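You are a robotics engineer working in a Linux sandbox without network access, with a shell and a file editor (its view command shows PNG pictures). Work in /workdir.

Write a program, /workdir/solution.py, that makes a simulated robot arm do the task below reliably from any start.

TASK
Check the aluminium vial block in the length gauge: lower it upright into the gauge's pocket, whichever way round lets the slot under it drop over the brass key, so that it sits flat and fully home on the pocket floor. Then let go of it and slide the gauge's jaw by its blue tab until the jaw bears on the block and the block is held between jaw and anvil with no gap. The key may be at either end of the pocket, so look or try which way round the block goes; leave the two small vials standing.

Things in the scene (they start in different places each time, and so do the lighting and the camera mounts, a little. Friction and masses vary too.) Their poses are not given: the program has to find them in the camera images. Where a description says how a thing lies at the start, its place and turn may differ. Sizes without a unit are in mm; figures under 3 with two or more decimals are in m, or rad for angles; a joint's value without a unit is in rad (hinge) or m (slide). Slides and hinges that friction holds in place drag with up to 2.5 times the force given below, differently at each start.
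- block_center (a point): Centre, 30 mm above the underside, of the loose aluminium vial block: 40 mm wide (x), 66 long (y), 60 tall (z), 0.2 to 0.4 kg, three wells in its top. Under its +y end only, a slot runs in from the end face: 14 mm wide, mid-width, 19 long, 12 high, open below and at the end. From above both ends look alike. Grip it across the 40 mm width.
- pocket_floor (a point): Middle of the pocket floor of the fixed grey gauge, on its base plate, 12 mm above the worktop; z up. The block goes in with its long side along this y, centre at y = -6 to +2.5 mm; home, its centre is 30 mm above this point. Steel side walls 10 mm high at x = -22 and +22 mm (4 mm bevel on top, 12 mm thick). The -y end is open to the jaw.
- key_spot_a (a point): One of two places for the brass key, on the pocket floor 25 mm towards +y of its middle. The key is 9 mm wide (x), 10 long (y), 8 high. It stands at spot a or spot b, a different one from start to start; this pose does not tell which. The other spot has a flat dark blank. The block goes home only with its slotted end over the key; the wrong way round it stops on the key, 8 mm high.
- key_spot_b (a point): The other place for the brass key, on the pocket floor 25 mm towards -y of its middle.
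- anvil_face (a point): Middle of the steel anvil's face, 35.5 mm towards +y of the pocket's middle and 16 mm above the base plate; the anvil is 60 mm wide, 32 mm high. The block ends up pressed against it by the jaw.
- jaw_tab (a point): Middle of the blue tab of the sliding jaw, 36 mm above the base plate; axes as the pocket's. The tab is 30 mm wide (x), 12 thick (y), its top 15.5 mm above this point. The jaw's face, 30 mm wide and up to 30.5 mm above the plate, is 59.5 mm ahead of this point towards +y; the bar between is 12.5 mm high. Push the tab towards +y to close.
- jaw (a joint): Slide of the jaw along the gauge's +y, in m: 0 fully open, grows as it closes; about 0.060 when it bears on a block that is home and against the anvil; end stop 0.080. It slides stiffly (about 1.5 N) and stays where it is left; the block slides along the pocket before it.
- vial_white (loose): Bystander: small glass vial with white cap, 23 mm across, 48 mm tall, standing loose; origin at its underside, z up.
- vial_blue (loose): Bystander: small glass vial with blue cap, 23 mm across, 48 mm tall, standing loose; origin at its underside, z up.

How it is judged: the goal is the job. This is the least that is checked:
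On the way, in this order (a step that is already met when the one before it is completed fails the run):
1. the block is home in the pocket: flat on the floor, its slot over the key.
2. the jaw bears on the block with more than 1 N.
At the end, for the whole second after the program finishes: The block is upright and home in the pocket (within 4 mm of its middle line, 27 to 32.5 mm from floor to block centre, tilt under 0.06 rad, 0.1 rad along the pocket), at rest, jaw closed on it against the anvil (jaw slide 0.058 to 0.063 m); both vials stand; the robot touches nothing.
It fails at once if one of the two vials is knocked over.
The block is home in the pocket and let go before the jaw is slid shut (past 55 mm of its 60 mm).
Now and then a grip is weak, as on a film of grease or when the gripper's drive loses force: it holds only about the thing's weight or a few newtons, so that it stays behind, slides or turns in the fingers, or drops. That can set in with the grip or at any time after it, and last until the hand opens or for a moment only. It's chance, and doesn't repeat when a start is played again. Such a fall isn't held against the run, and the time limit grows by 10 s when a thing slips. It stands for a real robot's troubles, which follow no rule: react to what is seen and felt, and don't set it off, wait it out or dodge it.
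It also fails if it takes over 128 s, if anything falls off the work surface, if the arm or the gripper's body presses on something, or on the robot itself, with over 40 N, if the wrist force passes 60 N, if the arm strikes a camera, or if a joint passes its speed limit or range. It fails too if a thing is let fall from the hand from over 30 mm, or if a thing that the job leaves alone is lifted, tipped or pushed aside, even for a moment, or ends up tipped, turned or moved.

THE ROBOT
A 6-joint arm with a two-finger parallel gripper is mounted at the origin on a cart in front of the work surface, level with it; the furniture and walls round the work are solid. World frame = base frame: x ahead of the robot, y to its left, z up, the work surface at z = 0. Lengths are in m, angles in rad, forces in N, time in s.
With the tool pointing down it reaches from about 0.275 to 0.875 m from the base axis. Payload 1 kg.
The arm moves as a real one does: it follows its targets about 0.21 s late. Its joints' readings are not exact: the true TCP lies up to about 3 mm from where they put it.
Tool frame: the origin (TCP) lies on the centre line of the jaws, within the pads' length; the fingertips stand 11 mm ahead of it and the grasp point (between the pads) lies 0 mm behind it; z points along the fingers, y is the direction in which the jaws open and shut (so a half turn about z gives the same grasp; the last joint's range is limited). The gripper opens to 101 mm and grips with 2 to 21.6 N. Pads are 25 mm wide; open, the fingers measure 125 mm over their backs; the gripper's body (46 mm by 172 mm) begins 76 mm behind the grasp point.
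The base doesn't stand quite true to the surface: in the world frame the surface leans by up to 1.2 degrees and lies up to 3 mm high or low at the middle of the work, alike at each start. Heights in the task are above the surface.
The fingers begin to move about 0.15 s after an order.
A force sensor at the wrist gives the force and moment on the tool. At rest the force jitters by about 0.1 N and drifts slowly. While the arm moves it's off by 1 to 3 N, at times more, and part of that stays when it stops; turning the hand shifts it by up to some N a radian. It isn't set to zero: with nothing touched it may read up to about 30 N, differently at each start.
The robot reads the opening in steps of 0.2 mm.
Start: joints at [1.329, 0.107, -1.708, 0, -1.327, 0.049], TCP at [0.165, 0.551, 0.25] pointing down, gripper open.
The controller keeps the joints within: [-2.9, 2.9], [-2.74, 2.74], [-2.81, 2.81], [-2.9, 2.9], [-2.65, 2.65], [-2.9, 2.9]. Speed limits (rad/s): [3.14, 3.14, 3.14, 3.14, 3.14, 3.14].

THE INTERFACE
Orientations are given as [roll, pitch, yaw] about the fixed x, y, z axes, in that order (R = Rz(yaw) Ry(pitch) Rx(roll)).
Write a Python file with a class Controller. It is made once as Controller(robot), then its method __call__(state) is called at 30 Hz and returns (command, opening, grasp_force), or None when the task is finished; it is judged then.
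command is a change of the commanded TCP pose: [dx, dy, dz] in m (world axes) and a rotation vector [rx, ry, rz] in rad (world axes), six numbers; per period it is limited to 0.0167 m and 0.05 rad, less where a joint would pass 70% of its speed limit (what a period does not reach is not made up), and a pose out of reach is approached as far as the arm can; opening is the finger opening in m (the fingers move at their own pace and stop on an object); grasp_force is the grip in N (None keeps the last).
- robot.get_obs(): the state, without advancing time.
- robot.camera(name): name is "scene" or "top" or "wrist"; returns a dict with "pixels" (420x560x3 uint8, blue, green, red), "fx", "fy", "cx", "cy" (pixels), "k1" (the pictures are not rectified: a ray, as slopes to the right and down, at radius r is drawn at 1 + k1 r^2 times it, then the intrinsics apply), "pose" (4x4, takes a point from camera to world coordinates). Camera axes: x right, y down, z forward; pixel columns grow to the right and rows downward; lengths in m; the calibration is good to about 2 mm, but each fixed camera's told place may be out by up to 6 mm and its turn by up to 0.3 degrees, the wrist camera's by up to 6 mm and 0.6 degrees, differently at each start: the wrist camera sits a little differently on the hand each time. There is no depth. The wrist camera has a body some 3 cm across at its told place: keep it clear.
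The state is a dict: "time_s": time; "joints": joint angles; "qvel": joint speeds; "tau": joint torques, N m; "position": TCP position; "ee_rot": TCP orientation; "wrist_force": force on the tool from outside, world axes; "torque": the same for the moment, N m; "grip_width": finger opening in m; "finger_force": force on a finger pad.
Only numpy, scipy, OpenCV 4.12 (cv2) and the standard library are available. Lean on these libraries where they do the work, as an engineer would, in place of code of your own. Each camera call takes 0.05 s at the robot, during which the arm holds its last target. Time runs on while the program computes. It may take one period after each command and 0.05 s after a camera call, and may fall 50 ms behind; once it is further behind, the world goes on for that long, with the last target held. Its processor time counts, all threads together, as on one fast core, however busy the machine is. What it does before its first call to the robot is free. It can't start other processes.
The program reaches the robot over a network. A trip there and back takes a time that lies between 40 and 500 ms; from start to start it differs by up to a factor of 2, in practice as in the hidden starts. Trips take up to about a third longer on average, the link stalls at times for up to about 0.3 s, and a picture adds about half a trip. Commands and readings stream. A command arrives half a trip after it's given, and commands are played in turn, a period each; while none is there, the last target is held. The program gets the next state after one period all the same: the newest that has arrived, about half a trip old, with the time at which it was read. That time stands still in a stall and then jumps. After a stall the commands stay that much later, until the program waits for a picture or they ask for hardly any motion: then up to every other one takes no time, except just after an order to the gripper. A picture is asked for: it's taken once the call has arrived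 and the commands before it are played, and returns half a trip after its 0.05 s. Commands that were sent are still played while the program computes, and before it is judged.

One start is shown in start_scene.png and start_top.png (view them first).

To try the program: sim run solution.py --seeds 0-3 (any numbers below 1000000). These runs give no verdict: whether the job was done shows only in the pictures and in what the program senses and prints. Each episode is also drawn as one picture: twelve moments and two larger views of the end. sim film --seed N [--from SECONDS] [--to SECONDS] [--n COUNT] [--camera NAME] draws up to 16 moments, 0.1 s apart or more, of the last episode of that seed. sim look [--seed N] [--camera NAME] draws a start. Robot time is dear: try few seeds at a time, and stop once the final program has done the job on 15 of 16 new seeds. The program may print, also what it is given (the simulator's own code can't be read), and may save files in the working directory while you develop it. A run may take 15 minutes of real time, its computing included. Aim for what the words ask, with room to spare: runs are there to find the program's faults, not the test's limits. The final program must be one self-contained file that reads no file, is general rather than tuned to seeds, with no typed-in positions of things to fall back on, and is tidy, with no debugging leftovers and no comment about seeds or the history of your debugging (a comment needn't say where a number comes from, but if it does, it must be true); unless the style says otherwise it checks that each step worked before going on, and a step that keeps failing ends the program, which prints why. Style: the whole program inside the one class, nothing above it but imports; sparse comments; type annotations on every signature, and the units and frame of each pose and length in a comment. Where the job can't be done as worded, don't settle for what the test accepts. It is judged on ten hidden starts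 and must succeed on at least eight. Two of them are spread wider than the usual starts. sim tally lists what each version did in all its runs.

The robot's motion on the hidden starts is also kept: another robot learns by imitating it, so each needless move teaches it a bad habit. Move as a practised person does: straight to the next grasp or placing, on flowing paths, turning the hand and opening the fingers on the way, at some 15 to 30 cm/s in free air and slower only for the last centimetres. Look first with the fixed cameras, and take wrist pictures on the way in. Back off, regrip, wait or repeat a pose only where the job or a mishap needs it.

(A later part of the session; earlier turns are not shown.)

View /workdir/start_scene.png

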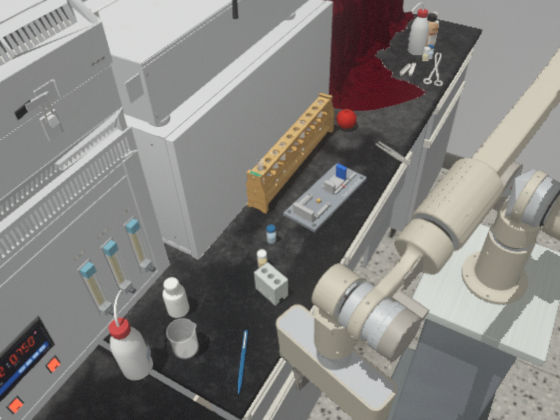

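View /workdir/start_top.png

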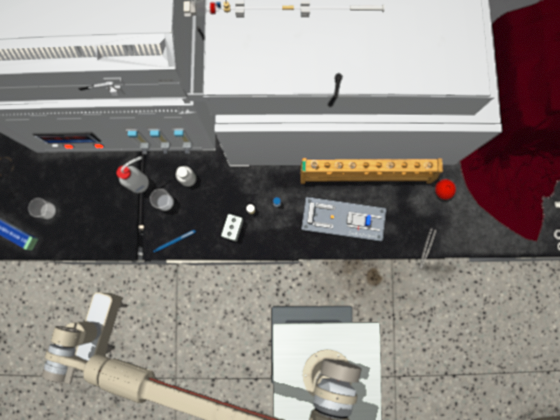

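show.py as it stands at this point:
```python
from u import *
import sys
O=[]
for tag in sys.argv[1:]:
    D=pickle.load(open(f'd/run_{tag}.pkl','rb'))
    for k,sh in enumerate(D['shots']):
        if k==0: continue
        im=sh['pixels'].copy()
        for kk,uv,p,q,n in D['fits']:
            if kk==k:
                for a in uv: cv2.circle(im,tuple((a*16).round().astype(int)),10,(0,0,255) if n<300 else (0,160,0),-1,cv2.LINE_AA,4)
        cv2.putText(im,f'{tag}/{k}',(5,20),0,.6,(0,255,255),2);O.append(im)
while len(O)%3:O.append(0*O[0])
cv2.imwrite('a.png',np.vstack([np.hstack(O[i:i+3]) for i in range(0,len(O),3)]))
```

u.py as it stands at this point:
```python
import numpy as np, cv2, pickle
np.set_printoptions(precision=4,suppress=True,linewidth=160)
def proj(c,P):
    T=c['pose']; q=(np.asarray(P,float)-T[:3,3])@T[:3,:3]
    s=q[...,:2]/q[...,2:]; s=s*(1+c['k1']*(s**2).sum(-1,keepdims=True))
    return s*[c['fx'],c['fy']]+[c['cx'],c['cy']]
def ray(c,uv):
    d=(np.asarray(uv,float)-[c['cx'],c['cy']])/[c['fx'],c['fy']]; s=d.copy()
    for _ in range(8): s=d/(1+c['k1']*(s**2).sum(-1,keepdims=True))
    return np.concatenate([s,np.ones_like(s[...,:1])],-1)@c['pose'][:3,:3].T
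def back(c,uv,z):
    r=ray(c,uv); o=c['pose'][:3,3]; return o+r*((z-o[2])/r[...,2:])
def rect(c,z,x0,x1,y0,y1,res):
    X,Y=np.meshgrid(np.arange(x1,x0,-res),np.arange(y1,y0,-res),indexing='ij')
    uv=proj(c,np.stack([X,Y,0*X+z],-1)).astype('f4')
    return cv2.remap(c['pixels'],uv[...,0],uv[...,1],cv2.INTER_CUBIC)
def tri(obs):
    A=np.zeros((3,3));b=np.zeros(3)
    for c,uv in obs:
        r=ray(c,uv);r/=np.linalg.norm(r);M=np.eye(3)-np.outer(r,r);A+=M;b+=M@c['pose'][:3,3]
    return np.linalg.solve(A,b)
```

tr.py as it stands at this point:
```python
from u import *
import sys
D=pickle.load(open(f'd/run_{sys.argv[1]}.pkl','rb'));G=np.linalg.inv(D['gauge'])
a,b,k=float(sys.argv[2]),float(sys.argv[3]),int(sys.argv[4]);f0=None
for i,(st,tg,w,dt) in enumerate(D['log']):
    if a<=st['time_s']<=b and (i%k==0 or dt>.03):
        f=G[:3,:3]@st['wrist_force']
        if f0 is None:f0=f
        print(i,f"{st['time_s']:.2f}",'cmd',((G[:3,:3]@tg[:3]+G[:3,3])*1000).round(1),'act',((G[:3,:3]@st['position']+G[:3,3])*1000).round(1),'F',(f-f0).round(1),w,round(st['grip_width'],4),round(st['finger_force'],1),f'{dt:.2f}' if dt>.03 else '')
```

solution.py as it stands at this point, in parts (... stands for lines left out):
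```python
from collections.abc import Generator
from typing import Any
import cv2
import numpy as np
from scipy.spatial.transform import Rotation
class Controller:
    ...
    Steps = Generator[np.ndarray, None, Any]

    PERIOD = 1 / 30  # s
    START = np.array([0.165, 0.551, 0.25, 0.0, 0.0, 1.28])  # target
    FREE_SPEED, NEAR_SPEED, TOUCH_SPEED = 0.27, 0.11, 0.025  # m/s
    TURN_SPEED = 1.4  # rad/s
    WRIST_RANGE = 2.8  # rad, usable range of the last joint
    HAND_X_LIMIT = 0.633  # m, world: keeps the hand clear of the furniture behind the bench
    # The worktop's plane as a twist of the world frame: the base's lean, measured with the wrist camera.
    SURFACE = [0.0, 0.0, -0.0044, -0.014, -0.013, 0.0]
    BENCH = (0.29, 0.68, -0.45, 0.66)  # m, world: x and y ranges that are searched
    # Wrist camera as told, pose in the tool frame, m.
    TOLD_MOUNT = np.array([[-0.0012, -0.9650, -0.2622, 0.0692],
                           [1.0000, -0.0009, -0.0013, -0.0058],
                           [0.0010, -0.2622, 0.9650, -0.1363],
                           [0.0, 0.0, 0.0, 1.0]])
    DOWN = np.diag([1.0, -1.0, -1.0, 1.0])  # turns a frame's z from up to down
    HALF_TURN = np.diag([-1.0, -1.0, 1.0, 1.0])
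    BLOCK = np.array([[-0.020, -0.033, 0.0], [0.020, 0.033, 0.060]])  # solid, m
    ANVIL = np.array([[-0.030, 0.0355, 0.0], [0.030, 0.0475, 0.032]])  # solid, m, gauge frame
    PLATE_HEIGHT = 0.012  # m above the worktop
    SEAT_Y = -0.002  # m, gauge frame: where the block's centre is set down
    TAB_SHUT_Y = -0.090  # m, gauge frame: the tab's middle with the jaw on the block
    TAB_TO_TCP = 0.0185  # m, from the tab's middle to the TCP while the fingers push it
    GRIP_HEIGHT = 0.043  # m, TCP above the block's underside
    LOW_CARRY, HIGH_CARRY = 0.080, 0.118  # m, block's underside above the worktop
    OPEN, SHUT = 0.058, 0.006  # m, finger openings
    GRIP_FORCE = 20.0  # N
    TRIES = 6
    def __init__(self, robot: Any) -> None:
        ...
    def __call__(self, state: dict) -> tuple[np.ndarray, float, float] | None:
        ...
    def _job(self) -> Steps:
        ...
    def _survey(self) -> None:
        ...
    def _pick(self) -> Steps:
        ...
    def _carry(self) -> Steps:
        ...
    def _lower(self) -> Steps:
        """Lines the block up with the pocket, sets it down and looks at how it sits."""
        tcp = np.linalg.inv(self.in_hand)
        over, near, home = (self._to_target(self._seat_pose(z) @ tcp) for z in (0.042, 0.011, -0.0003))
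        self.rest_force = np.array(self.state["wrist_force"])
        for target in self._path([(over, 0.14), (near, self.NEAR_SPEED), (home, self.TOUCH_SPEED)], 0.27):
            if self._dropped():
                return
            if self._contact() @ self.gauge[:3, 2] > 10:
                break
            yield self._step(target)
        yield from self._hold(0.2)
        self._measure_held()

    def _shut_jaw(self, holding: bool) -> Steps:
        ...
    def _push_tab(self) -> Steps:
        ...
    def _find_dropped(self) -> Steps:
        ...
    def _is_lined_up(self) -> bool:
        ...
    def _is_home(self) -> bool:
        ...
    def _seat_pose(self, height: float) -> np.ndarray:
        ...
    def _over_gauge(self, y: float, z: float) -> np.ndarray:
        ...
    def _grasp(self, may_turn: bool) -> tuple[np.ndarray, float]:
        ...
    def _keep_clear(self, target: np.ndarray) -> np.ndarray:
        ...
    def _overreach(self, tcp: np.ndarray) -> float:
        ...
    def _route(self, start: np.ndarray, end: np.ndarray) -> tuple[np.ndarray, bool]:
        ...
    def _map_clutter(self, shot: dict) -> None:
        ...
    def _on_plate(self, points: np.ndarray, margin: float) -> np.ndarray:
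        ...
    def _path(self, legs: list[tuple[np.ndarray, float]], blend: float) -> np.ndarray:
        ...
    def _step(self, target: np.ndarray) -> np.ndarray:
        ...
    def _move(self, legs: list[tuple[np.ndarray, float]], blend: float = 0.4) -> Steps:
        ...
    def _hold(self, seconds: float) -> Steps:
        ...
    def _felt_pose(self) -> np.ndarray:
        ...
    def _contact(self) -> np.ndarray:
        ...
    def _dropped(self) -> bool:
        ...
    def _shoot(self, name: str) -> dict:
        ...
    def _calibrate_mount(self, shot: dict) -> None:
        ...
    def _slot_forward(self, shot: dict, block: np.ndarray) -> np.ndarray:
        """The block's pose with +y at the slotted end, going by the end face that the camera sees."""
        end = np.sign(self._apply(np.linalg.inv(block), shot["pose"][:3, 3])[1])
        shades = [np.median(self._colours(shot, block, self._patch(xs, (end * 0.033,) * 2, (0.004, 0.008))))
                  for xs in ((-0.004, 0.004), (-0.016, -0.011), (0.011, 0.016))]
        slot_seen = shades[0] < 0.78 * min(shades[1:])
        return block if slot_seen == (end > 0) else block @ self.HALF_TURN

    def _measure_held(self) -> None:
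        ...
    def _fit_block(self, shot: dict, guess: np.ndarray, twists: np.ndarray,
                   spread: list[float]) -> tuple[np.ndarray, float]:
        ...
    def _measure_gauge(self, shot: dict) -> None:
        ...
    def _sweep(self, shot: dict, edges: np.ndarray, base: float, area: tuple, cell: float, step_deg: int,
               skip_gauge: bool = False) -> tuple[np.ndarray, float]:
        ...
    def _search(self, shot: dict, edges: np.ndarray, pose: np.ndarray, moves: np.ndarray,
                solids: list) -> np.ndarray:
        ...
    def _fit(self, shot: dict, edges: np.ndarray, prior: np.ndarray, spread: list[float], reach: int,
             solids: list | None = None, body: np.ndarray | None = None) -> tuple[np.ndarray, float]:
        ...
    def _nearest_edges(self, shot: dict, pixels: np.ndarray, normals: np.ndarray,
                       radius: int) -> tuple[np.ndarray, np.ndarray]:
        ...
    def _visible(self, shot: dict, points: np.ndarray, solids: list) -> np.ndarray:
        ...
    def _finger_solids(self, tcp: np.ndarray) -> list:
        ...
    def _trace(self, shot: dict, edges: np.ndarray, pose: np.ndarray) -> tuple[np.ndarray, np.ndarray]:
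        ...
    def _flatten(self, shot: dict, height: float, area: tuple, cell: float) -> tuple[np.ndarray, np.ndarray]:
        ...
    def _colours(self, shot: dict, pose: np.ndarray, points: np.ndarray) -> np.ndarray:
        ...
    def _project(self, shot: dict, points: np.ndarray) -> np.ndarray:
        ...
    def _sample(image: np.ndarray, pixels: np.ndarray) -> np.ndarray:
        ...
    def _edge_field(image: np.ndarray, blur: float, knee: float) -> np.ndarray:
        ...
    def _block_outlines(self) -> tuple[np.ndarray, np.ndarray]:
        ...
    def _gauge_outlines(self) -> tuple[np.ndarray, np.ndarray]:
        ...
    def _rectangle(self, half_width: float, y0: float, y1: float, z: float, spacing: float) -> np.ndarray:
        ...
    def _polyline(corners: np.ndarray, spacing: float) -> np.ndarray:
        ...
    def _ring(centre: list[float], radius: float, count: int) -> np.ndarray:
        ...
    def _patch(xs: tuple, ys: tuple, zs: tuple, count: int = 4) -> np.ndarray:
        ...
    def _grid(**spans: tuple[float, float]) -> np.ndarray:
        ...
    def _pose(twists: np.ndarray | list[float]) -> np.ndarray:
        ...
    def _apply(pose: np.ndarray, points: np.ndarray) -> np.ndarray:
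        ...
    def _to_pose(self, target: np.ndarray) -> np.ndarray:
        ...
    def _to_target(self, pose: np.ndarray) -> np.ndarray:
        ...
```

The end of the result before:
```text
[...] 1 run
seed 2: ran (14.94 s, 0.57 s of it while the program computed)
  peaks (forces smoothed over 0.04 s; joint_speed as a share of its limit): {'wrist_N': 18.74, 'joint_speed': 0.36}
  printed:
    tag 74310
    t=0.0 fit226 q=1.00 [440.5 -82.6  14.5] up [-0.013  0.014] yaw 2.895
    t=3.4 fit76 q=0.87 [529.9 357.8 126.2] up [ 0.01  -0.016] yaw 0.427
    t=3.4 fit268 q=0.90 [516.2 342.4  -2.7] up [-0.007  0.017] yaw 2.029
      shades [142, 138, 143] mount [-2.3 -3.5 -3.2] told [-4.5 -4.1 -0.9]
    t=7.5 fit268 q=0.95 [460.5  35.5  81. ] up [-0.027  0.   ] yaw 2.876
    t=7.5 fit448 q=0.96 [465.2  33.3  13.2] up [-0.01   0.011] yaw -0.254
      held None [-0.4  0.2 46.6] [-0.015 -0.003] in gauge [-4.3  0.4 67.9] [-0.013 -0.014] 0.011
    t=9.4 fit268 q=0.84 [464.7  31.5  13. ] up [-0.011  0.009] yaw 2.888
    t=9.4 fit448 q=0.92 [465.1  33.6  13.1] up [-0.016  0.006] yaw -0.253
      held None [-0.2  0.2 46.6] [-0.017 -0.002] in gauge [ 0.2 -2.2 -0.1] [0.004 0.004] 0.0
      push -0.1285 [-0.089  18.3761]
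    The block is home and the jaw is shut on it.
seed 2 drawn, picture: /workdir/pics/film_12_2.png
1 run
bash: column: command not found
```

```bash
cd /workdir; python3 show.py 49033 44405 60949 74310; python3 -c "
from u import *
from solution import Controller as C
from scipy.spatial.transform import Rotation as Ro
for t in (49033,44405,60949,74310,24788,56920):
    D=pickle.load(open(f'd/run_{t}.pkl','rb'));s=D['shots'][-1];st=D['log'][s['i']+3][0]
    print(t,(s['tcp'][:3,3]-st['position'])*1000,(Ro.from_matrix(s['tcp'][:3,:3])*Ro.from_euler('xyz',st['ee_rot']).inv()).as_rotvec(),s['fx'])
"; python3 tr.py 49033 3.4 7 3;python3 tr.py 74310 7.4 17 3
```

View /workdir/a.png

View /workdir/pics/film_9_9.png

```text
49033 [-0.0971  0.0928  0.1981] [-0.      0.0001  0.    ] 437.8693316785832
44405 [-0.0982  0.1636  0.2125] [-0.      0.0002  0.0005] 437.8693316785832
60949 [ 0.0366 -0.045   0.5466] [ 0. -0. -0.] 437.8693316785832
74310 [ 0.01   -0.0379  0.366 ] [ 0.      0.0001 -0.    ] 437.8693316785832
24788 [-0.0274  0.0614 -0.0141] [-0.     -0.0003  0.    ] 437.8693316785832
56920 [ 0.0052 -0.0583 -0.0475] [ 0.0001 -0.0001 -0.    ] 437.8693316785832
72 3.66 cmd [106.  296.3 117.3] act [105.2 297.6 118.4] F [0. 0. 0.] 0.0707306777177098 0.0898 0.0 
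75 3.74 cmd [106.1 292.8 110.9] act [105.4 297.5 118.4] F [-0.5 -0.4 -0.2] 0.0707306777177098 0.0898 0.0 
78 3.82 cmd [106.4 286.9  99.9] act [105.5 297.4 118.5] F [-0.1 -0.4 -0.3] 0.0707306777177098 0.0898 0.0 
81 3.95 cmd [106.7 279.8  85.2] act [105.6 297.3 118.4] F [-0.2 -0.5 -0.3] 0.0707306777177098 0.0898 0.0 
84 4.04 cmd [106.9 275.   71.5] act [105.9 297.1 118.3] F [-0.4  0.1 -0.4] 0.0707306777177098 0.0898 0.0 
87 4.14 cmd [107.  272.8  59.3] act [107.2 296.4 117.3] F [-0.  -0.1  0. ] 0.0707306777177098 0.081 0.0 
90 4.25 cmd [107.1 272.6  48.4] act [107.8 293.2 111.7] F [ 0.1 -0.4  0.5] 0.0707306777177098 0.072 0.0 
93 4.36 cmd [107.1 272.5  40.2] act [107.1 286.9  99.3] F [-0.7  0.1  0.1] 0.0707306777177098 0.0709 0.0 
96 4.44 cmd [107.2 272.5  35.2] act [106.6 281.5  87.6] F [ 1.3  0.1 -1. ] 0.0707306777177098 0.0707 0.0 
99 4.53 cmd [107.2 272.5  33.6] act [106.4 276.8  75.1] F [-0.6 -0.7  0.9] 0.0707306777177098 0.0707 0.0 
102 4.65 cmd [107.2 272.5  33.6] act [106.  274.   60.8] F [-1.4  0.2  0.3] 0.0 0.0707 0.0 
105 4.76 cmd [107.2 272.5  33.6] act [105.9 273.1  49.3] F [-1.5 -1.7  0.3] 0.0 0.0707 0.0 
108 4.85 cmd [107.2 272.5  33.6] act [105.8 272.8  41.7] F [-2.7  0.1  0.2] 0.0 0.0707 0.0 
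111 4.95 cmd [107.2 272.5  33.6] act [105.9 272.7  36.5] F [-3.5  0.2  0.8] 0.0 0.0707 0.0 
114 5.05 cmd [107.2 272.4  35.6] act [105.9 272.7  34.3] F [-4.4  0.1  0.6] 0.0 0.0698 0.0 
117 5.15 cmd [107.3 272.3  43.7] act [106.2 272.9  33.8] F [-5.5 -0.2  1.6] 0.0 0.0587 0.3 
120 5.26 cmd [107.4 272.   57.9] act [106.1 272.9  33.6] F [-6.2  0.4  1.5] 0.0 0.0436 0.2 
123 5.35 cmd [107.3 271.4  77.5] act [106.  272.9  33.5] F [-5.2  0.5  1.7] 0.0 0.0398 20.0 
126 5.43 cmd [105.1 268.9  95.8] act [106.  272.9  33.5] F [-5.2  0.4  1.6] 0.0 0.0398 20.0 
129 5.56 cmd [100.4 264.1 107.9] act [105.8 272.2  33.7] F [ 0.1  0.3 -4.2] 0.0 0.0398 20.0 
132 5.65 cmd [ 93.3 257.2 114. ] act [103.4 269.5  38.9] F [-1.7 -1.4 -4.8] 0.0 0.0398 20.0 
135 5.75 cmd [ 84.3 248.1 114.7] act [105.1 270.7  53.7] F [-1.3 -0.6 -4.2] 0.0 0.0398 20.0 
138 5.85 cmd [ 75.4 238.7 114.6] act [105.3 270.4  71.9] F [-1.9  1.7 -5.7] 0.0 0.0398 20.0 
141 5.95 cmd [ 66.9 229.1 114.5] act [105.9 269.   90.2] F [-0.7  0.4 -2.6] 0.0 0.0398 20.0 
144 6.06 cmd [ 59.  219.2 114.4] act [104.9 265.  107.4] F [ 2.2 -0.8 -3. ] 0.0 0.0398 20.0 
147 6.15 cmd [ 51.5 209.2 114.3] act [ 99.1 259.3 114.7] F [ 0.3 -1.  -3.5] 0.0 0.0398 20.0 
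150 6.24 cmd [ 44.5 198.9 114.2] act [ 90.7 251.4 116.7] F [-0.4 -0.4 -2.7] 0.0 0.0398 20.0 
153 6.35 cmd [ 38.1 188.4 114.1] act [ 80.7 241.4 117.6] F [-1.2 -0.6 -3.9] 0.0 0.0398 20.0 
156 6.46 cmd [ 32.1 177.7 113.9] act [ 71.8 231.1 118.1] F [ 0.2 -2.1 -3.5] 0.0 0.0398 20.0 
159 6.55 cmd [ 26.6 166.8 113.8] act [ 64.4 222.1 118.2] F [ 1.1  0.2 -4. ] 0.0 0.0398 20.0 
162 6.65 cmd [ 21.7 155.7 113.7] act [ 56.8 212.1 118.3] F [-1.4  0.  -3.6] 0.0 0.0398 20.0 
165 6.75 cmd [ 17.1 144.4 113.5] act [ 49.8 201.8 118.3] F [-0.5 -2.6 -4.9] 0.0 0.0398 20.0 
168 6.85 cmd [ 13.1 132.8 113.3] act [ 43.3 191.4 118.3] F [-1.4 -2.7 -3.4] 0.0 0.0398 20.0 
171 6.95 cmd [  9.6 121.1 113.2] act [ 37.1 180.7 118.3] F [-1.9 -3.1 -2.8] 0.0 0.0398 20.0 
177 7.69 cmd [  0.5  -3.6 105.4] act [ -0.   -4.3 111.4] F [0. 0. 0.] 0.0 0.0398 20.0 
180 7.82 cmd [ 0.5 -2.1 95.5] act [  0.2  -4.4 111. ] F [0.  0.3 0.2] 0.0 0.0398 20.0 
183 7.92 cmd [ 0.5 -0.9 83.1] act [  0.2  -4.5 110.7] F [0.1 0.  0.2] 0.0 0.0398 20.0 
186 8.01 cmd [ 0.4 -0.7 71.8] act [  0.3  -4.6 110.6] F [0.2 0.1 0.6] 0.0 0.0398 20.0 
189 8.12 cmd [ 0.4 -0.8 62.6] act [  0.9  -4.4 109.5] F [0.3 0.4 1.5] 0.0 0.0398 20.0 
192 8.22 cmd [ 0.4 -0.8 56.5] act [  1.9  -3.5 105.7] F [-0.3 -0.3  0.9] 0.0 0.0398 20.0 
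195 8.32 cmd [ 0.3 -0.8 53.4] act [ 2.5 -2.  97.5] F [0.5 0.5 1. ] 0.0 0.0398 20.0 
198 8.42 cmd [ 0.3 -0.9 50.9] act [ 0.9 -1.5 85.5] F [ 1.3 -0.4  0.1] 0.0 0.0398 20.0 
201 8.51 cmd [ 0.3 -0.9 48.5] act [ 0.  -1.4 75. ] F [ 0.2 -0.1 -0.3] 0.0 0.0398 20.0 
204 8.60 cmd [ 0.3 -0.9 47. ] act [ 0.1 -1.2 66.7] F [ 1.1  0.3 -0.8] 0.0 0.0398 20.0 
207 8.72 cmd [ 0.3 -0.9 46.4] act [ 0.1 -1.1 58.9] F [ 0.6  0.1 -0.9] 0.0 0.0398 20.0 
210 8.82 cmd [ 0.3 -0.9 46.4] act [ 0.2 -1.1 54.8] F [ 0.6 -0.4  0.2] 0.0 0.0398 20.0 
213 8.88 cmd [ 0.3 -0.9 46.4] act [ 0.6 -0.9 52.9] F [0.2 0.3 0.3] 0.0 0.0398 20.0 
214 8.91 cmd [ 0.3 -0.9 46.4] act [ 0.7 -0.9 52.3] F [0.2 0.1 0.4] 0.058 0.0398 20.0 0.06
216 9.52 cmd [ 0.3 -0.9 46.4] act [ 0.3 -0.9 46.1] F [ 0.1 -0.2  0.5] 0.058 0.0398 20.0 
219 9.62 cmd [ 0.3 -0.9 46.4] act [ 0.3 -1.  46. ] F [ 0.1 -0.1  0.4] 0.058 0.0398 20.0 
222 9.73 cmd [ 0.3 -1.9 46.9] act [ 0.3 -1.  46. ] F [ 0.  -0.2  0.5] 0.058 0.0398 20.0 
225 9.85 cmd [  0.3 -10.9  51.3] act [ 0.3 -1.  46. ] F [ 0.1 -0.1  0.6] 0.058 0.0398 20.0 
228 9.93 cmd [  0.2 -27.9  59.5] act [ 0.3 -1.  46. ] F [ 0.  -0.1  0.6] 0.058 0.0398 20.0 
231 10.05 cmd [  0.1 -45.9  68.1] act [ 0.3 -1.  46.2] F [-0.2 -0.2  3.3] 0.058 0.041 0.0 
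234 10.14 cmd [  0.  -65.4  73.7] act [ 2.3 -0.3 47.7] F [0.8 0.5 3.3] 0.006 0.0509 0.0 
237 10.24 cmd [  0.  -86.8  75. ] act [ 0.5 -1.  46.3] F [-0.1 -0.6  2.9] 0.006 0.0572 0.0 
240 10.35 cmd [   0.  -108.8   75. ] act [ 1.1 -3.  47.7] F [0.4 0.8 2.7] 0.006 0.058 0.0 
243 10.46 cmd [   0.  -130.8   75. ] act [  0.3 -13.1  51.9] F [-0.1  0.8  3.3] 0.006 0.058 0.0 
246 10.55 cmd [   0.  -151.2   74.2] act [  0.4 -26.5  58.5] F [0.6 1.2 2.2] 0.006 0.058 0.0 
249 10.66 cmd [   0.  -161.2   68. ] act [  1.1 -44.9  67.1] F [1.3 1.2 1.7] 0.006 0.058 0.0 
252 10.74 cmd [   0.  -161.    56.7] act [  1.5 -60.7  71.7] F [1.2 0.9 3.5] 0.006 0.055 0.0 
255 10.86 cmd [   0.  -159.9   48.9] act [  1.3 -85.   74.5] F [ 0.  -0.4  4.6] 0.006 0.0402 0.0 
258 10.94 cmd [   0.  -156.2   47. ] act [   1.  -103.    75.1] F [ 0.  -0.3  4. ] 0.006 0.0284 0.0 
261 11.05 cmd [   0.  -148.9   47. ] act [   1.  -126.5   75.3] F [-0.2  1.   5.3] 0.006 0.0129 0.0 
264 11.15 cmd [  -0.  -140.9   47. ] act [   1.3 -145.1   74.1] F [-0.4  0.3  3.4] 0.006 0.0069 0.0 
267 11.26 cmd [  -0.  -132.9   47. ] act [   1.9 -156.1   68.2] F [0.9 0.  3.5] 0.006 0.0062 0.0 
270 11.33 cmd [   0.  -124.9   47. ] act [   0.7 -158.6   60.7] F [-1.  -1.   2.3] 0.006 0.006 0.0 
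273 11.44 cmd [  -0.  -117.7   47. ] act [  -1.1 -158.9   51.3] F [ 0.4 -0.   2.8] 0.006 0.006 0.0 
276 11.55 cmd [   0. -113.   47.] act [  -0.6 -155.7   48. ] F [ 0.3 -0.2  3.4] 0.006 0.006 0.0 
279 11.65 cmd [  -0. -110.   47.] act [   0.2 -149.4   47.4] F [ 0.5 -0.6  2.7] 0.006 0.006 0.0 
282 11.75 cmd [   0. -107.   47.] act [   0.2 -145.    47.3] F [ 0.7 -4.8  4.3] 0.006 0.006 2.0 
285 11.84 cmd [   0. -104.   47.] act [   0.2 -136.5   47.2] F [ 0.6 -3.9  4.5] 0.006 0.006 1.8 
288 11.92 cmd [  -0.  -101.7   47. ] act [   0.1 -130.6   47.1] F [ 0.1 -3.6  6. ] 0.006 0.006 1.9 
291 12.02 cmd [  -0.  -100.3   47. ] act [   0.1 -122.7   47.1] F [-0.4 -3.5  6. ] 0.006 0.006 1.8 
294 12.14 cmd [  0.  -99.3  47. ] act [   0.  -115.6   47. ] F [-0.3 -2.9  5.9] 0.006 0.006 1.8 
297 12.24 cmd [  0.  -98.3  47. ] act [   0.  -111.7   46.9] F [ 0.4 -3.   6.4] 0.006 0.006 2.8 
300 12.32 cmd [  0.  -97.3  47. ] act [  -0.  -109.3   46.9] F [-0.1 -4.4  7.3] 0.006 0.006 2.2 
303 12.45 cmd [  0.  -96.3  47. ] act [  -0.  -107.6   46.9] F [-0.2 -8.5  7.9] 0.006 0.006 4.3 
306 12.55 cmd [  0.  -98.8  47.3] act [   0.  -107.5   47. ] F [ -0.  -11.9   8. ] 0.006 0.006 5.9 
309 12.65 cmd [   0.  -105.    48.1] act [  -0.  -107.5   47. ] F [ -0.1 -13.8   8.4] 0.006 0.006 6.8 
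312 12.72 cmd [   0.  -113.5   50.9] act [   0.  -107.5   47. ] F [  0.4 -15.    8.6] 0.006 0.006 7.4 
315 12.84 cmd [   0.2 -118.9   59.9] act [   0.  -107.5   47.1] F [  0.2 -16.2   8.6] 0.006 0.006 8.2 
318 12.95 cmd [   0.4 -120.5   75.2] act [  -0.  -107.5   47.1] F [  0.4 -18.1   8.6] 0.006 0.006 9.0 
321 13.06 cmd [   0.7 -120.6   90.1] act [  -0.  -107.5   47.1] F [  0.4 -17.9   8.5] 0.006 0.006 9.0 
324 13.15 cmd [   0.8 -120.6   98.3] act [  -0.  -107.5   47. ] F [  0.3 -14.1   8.2] 0.006 0.006 7.1 
327 13.23 cmd [   0.8 -120.6  100. ] act [  -0.  -107.6   47. ] F [ 0.1 -7.1  4.8] 0.006 0.006 3.7
```

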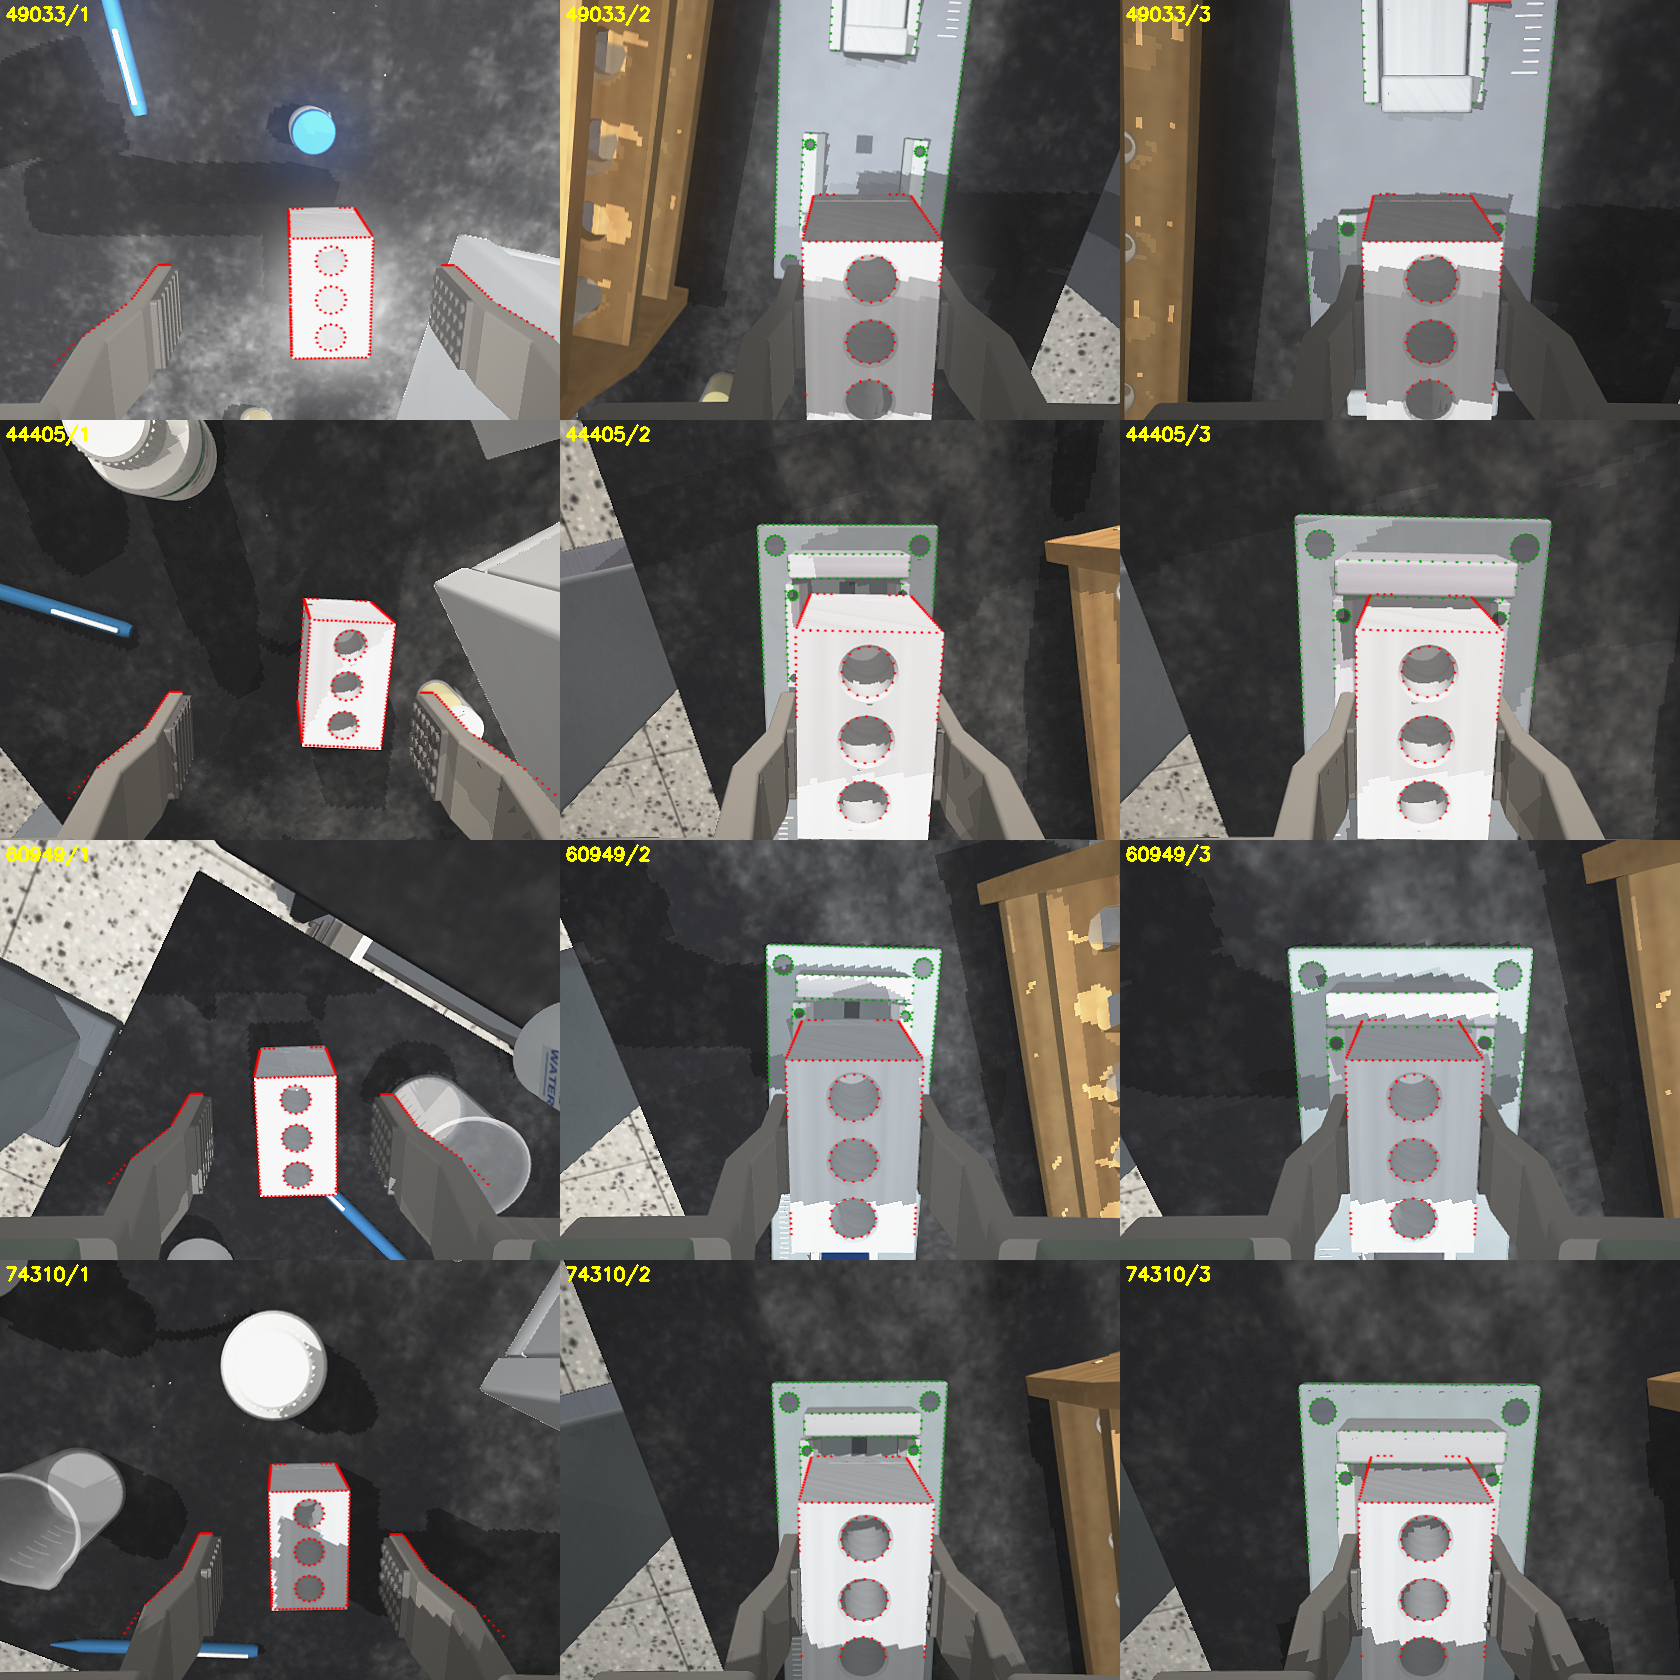

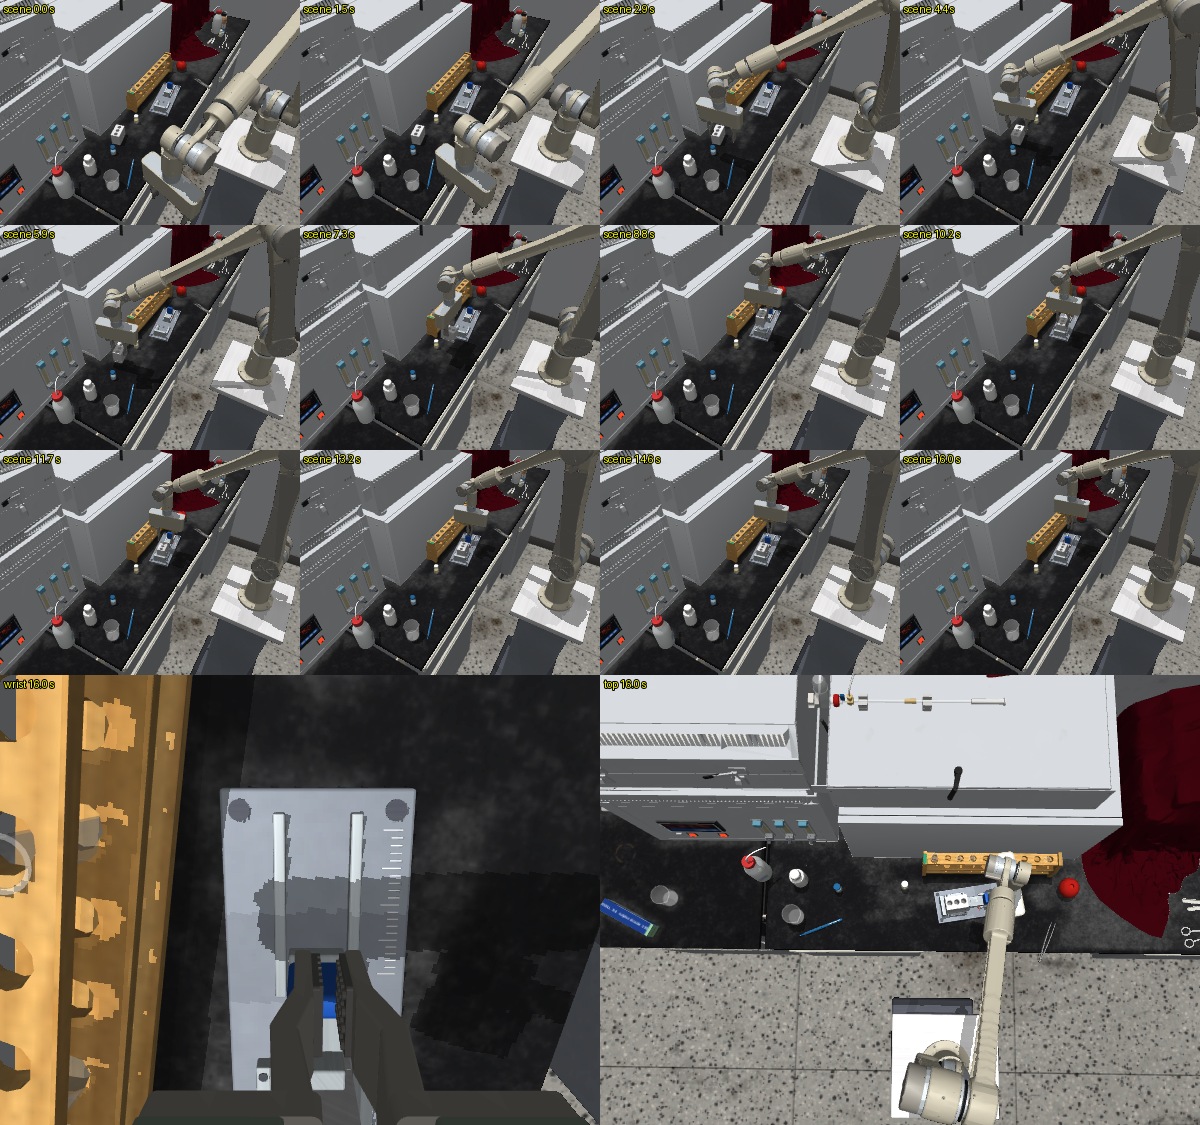

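```bash
cd /workdir; python3 -c "
from u import *
for t,uv in ((49033,[(460,237),(398,418)]),(44405,[(435,162),(525,370)]),(74310,[(480,128),(545,222)])):
    D=pickle.load(open(f'd/run_{t}.pkl','rb'));s=D['shots'][1];print(back(s,np.array(uv,float),0.002))
"
python3 - <<'E'
s=open('/workdir/solution.py').read()
def rep(a,b):
    global s
    assert s.count(a)==1,a;s=s.replace(a,b)
rep("HAND_X_LIMIT = 0.633","HAND_X_LIMIT = 0.626")
rep("0.011, -0.0003)","0.011, -0.001)")
rep("slot_seen = shades[0] < 0.78 * min(shades[1:])","slot_seen = not 0.88 * min(shades[1:]) < shades[0] < 1.15 * max(shades[1:])")
open('/workdir/solution.py','w').write(s)
E
cat > f_wrong.py <<'E'
    def _survey(s):
        super()._survey(); s.key_side*=-1
E
mkf(){ cat > f_$1.py <<E
    def _carry(s):
        if not hasattr(s,'n0'): s.n0=len(s.log)
        yield from super()._carry()
    def hook(s,r):
        if r is None or not hasattr(s,'n0') or getattr(s,'done',0): return r
        d=np.linalg.norm(s.target[:2]-s.gauge[:2,3]);n=len(s.log)-s.n0
        if not hasattr(s,'n1') and ($2): s.n1=n
        if hasattr(s,'n1'):
            if n-s.n1<7: return r[0],0.0415,2.0
            s.done=1
        return r
E
}
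mkf stay "n>=0"; mkf mid "d<0.2"; mkf edge "d<0.075"; mkf over "d<0.03"
for t in wrong:3 stay:6 mid:10; do cat solution.py wrap.py f_${t%:*}.py > fault.py; sim run fault.py --seeds ${t#*:}; done
```

```text
[[0.6424 0.2848 0.002 ]
 [0.6409 0.1465 0.002 ]]
[[0.6362 0.2803 0.002 ]
 [0.6293 0.118  0.002 ]]
[[0.6282 0.2788 0.002 ]
 [0.5955 0.2117 0.002 ]]
seed 3: ran (32.37 s, 1.52 s of it while the program computed)
  peaks (forces smoothed over 0.04 s; joint_speed as a share of its limit): {'wrist_N': 16.97, 'joint_speed': 0.21}
  printed:
    tag 32649
    t=0.0 fit226 q=1.00 [469.6  18.6  13.5] up [-0.013  0.014] yaw 0.05
    t=3.3 fit76 q=0.86 [432.5 352.  127.5] up [ 0.008 -0.016] yaw -0.079
    t=3.3 fit268 q=0.87 [417.5 356.3  -4.3] up [-0.007  0.006] yaw 1.474
      shades [151, 150, 150] mount [-1.2  0.2  1.1] told [-4.9 -0.9 -0.3]
    t=7.3 fit268 q=0.92 [466.2  50.9  82.8] up [-0.014  0.012] yaw 0.089
    t=7.3 fit448 q=0.98 [469.4  25.2  13.8] up [-0.018  0.009] yaw 0.037
      held None [ 0.1  0.2 42.9] [ 0.001 -0.002] in gauge [-1.  25.2 69.3] [0.004 0.003] 0.052
    t=9.5 fit268 q=0.80 [473.9  22.7  20.7] up [-0.035  0.022] yaw 0.036
    t=9.5 fit448 q=0.98 [469.5  25.1  13.7] up [-0.016  0.008] yaw 0.036
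      held None [ 0.7 -0.5 42.8] [-0.011  0.009] in gauge [ 4.4 -2.6  6.9] [-0.018  0.014] -0.0
    t=11.7 fit268 q=0.93 [467.   43.2  80.8] up [-0.007 -0.003] yaw 0.038
    t=11.7 fit448 q=0.97 [469.5  25.1  13.9] up [-0.017  0.006] yaw 0.036
      held None [ 0.1  0.1 42.9] [ 0.001 -0.   ] in gauge [-0.7 17.7 67. ] [ 0.01  -0.009] 0.001
    t=13.8 fit268 q=0.91 [473.4  22.8  20.6] up [-0.023  0.014] yaw 0.036
    t=13.8 fit448 q=0.98 [469.5  25.1  13.8] up [-0.017  0.007] yaw 0.036
      held None [ 0.4  0.  43. ] [-0.007  0.   ] in gauge [ 3.9 -2.5  6.8] [-0.005  0.008] 0.0
    t=15.9 fit268 q=0.92 [467.4  43.   80.9] up [-0.015  0.   ] yaw 0.037
    t=15.9 fit448 q=0.99 [469.5  25.2  14. ] up [-0.017  0.004] yaw 0.037
      held None [ 0.1  0.1 42.9] [ 0.001 -0.001] in gauge [-0.3 17.5 66.9] [ 0.002 -0.004] 0.001
    t=18.1 fit268 q=0.93 [473.5  22.9  20.7] up [-0.024  0.012] yaw 0.036
    t=18.1 fit448 q=0.98 [469.5  25.2  13.7] up [-0.017  0.008] yaw 0.036
      held None [ 0.4  0.  42.9] [-0.006  0.001] in gauge [ 4.  -2.4  6.9] [-0.007  0.005] -0.0
    t=20.2 fit268 q=0.91 [467.3  42.8  80.8] up [-0.014  0.001] yaw 0.038
    t=20.2 fit448 q=0.99 [469.5  25.2  14. ] up [-0.019  0.004] yaw 0.036
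      held None [ 0.1  0.2 42.9] [ 0.001 -0.002] in gauge [-0.3 17.3 66.8] [ 0.005 -0.003] 0.001
    t=22.3 fit268 q=0.93 [473.5  23.   20.7] up [-0.026  0.012] yaw 0.035
    t=22.3 fit448 q=0.98 [469.5  25.1  13.8] up [-0.017  0.007] yaw 0.036
      held None [ 0.4  0.  42.9] [-0.006  0.   ] in gauge [ 4.  -2.4  6.8] [-0.009  0.005] -0.001
    t=24.5 fit268 q=0.93 [467.4  42.6  80.9] up [-0.016  0.001] yaw 0.037
    t=24.5 fit448 q=1.00 [469.5  25.2  14.1] up [-0.019  0.003] yaw 0.037
      held None [ 0.2  0.1 42.9] [ 0.    -0.001] in gauge [-0.2 17.1 66.9] [ 0.003 -0.003] 0.001
    t=26.6 fit268 q=0.93 [473.5  22.9  20.7] up [-0.026  0.014] yaw 0.036
    t=26.6 fit448 q=0.98 [469.5  25.1  13.8] up [-0.017  0.007] yaw 0.036
      held None [ 0.5  0.  43. ] [-0.008  0.001] in gauge [ 4.  -2.5  6.8] [-0.009  0.007] -0.0
    t=28.7 fit268 q=0.94 [467.4  42.9  80.9] up [-0.015  0.001] yaw 0.035
    t=28.7 fit448 q=0.99 [469.5  25.2  14. ] up [-0.019  0.004] yaw 0.036
      held None [ 0.2  0.  42.9] [-0.002 -0.   ] in gauge [-0.2 17.4 67. ] [ 0.003 -0.004] -0.001
    t=30.8 fit268 q=0.77 [474.7  21.9  21.1] up [-0.043  0.024] yaw 0.037
    t=30.8 fit448 q=0.97 [469.5  25.1  13.8] up [-0.018  0.007] yaw 0.036
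      held None [ 1.5 -1.1 42.5] [-0.021  0.018] in gauge [ 5.2 -3.5  7.2] [-0.024  0.018] 0.001
    Stopped: the block did not go home in 6 tries
seed 3 drawn, picture: /workdir/pics/film_13_3.png
1 run
seed 6: ran (16.57 s, 0.55 s of it while the program computed)
  peaks (forces smoothed over 0.04 s; joint_speed as a share of its limit): {'wrist_N': 21.18, 'joint_speed': 0.36}
  printed:
    tag 7261
    t=0.0 fit226 q=1.00 [460.1 -75.6  14.7] up [-0.013  0.014] yaw 3.068
    t=3.8 fit76 q=0.95 [471.  298.2 131.2] up [ 0.009 -0.015] yaw 0.432
    t=3.8 fit268 q=0.89 [453.  288.2  -2.3] up [0.006 0.017] yaw 2.006
      shades [165, 174, 176] mount [-2.8 -0.8  2.9] told [-2.7 -3.  -0.7]
    t=8.2 fit268 q=0.80 [465.9  68.   64.7] up [-0.016  0.016] yaw -0.022
    t=8.2 fit448 q=1.00 [467.5  49.4  13. ] up [-0.017  0.012] yaw -0.087
      held None [ 2.9 -0.2 59.6] [-0.003  0.003] in gauge [-2.4 17.8 52. ] [0.    0.004] 0.065
    t=10.4 fit268 q=0.83 [468.5  47.3  12.8] up [-0.018  0.021] yaw -0.083
    t=10.4 fit448 q=0.98 [467.6  49.5  12.9] up [-0.015  0.013] yaw -0.086
      held None [ 3.1 -0.1 61.1] [-0.011  0.003] in gauge [ 1.1 -2.1 -0.2] [-0.004  0.007] 0.003
      push -0.137 [-0.0903 21.3762]
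    The block is home and the jaw is shut on it.
seed 6 drawn, picture: /workdir/pics/film_14_6.png
1 run
seed 10: ran (12.92 s, 0.81 s of it while the program computed)
  peaks (forces smoothed over 0.04 s; joint_speed as a share of its limit): {'wrist_N': 14.3, 'joint_speed': 0.42}
  printed:
    tag 42058
    t=0.0 fit226 q=1.00 [ 478.  -201.8   16.7] up [-0.013  0.014] yaw 2.928
    t=3.6 fit76 q=0.87 [406.  249.1 125.3] up [ 0.013 -0.015] yaw 2.079
    t=3.6 fit268 q=0.90 [423.  221.9  -1.4] up [-0.014  0.03 ] yaw 0.497
      shades [177, 175, 175] mount [ 2.7 -2.  -5.1] told [ 5.5 -1.  -2.3]
      held None [-0.  0. 43.] [-0.  0.] in gauge [-144.1  286.8  -11.3] [-0.005  0.016] -0.652
    The block slipped out of the hand.
    t=9.3 fit268 q=0.44 [420.3  53.1   0.4] up [-0.053 -0.207] yaw 1.73
    t=9.3 fit268 q=0.64 [629.1  26.9  21.5] up [-0.305 -0.004] yaw -0.023
    t=9.3 fit268 q=0.60 [ 470.7 -216.1   18.8] up [-0.065  0.094] yaw 2.923
    t=11.4 fit268 q=0.39 [644.4  24.1  17.6] up [-0.297 -0.019] yaw 3.141
    Stopped: the wrist camera does not see the block where it was found
seed 10 drawn, picture: /workdir/pics/film_15_10.png
1 run
```

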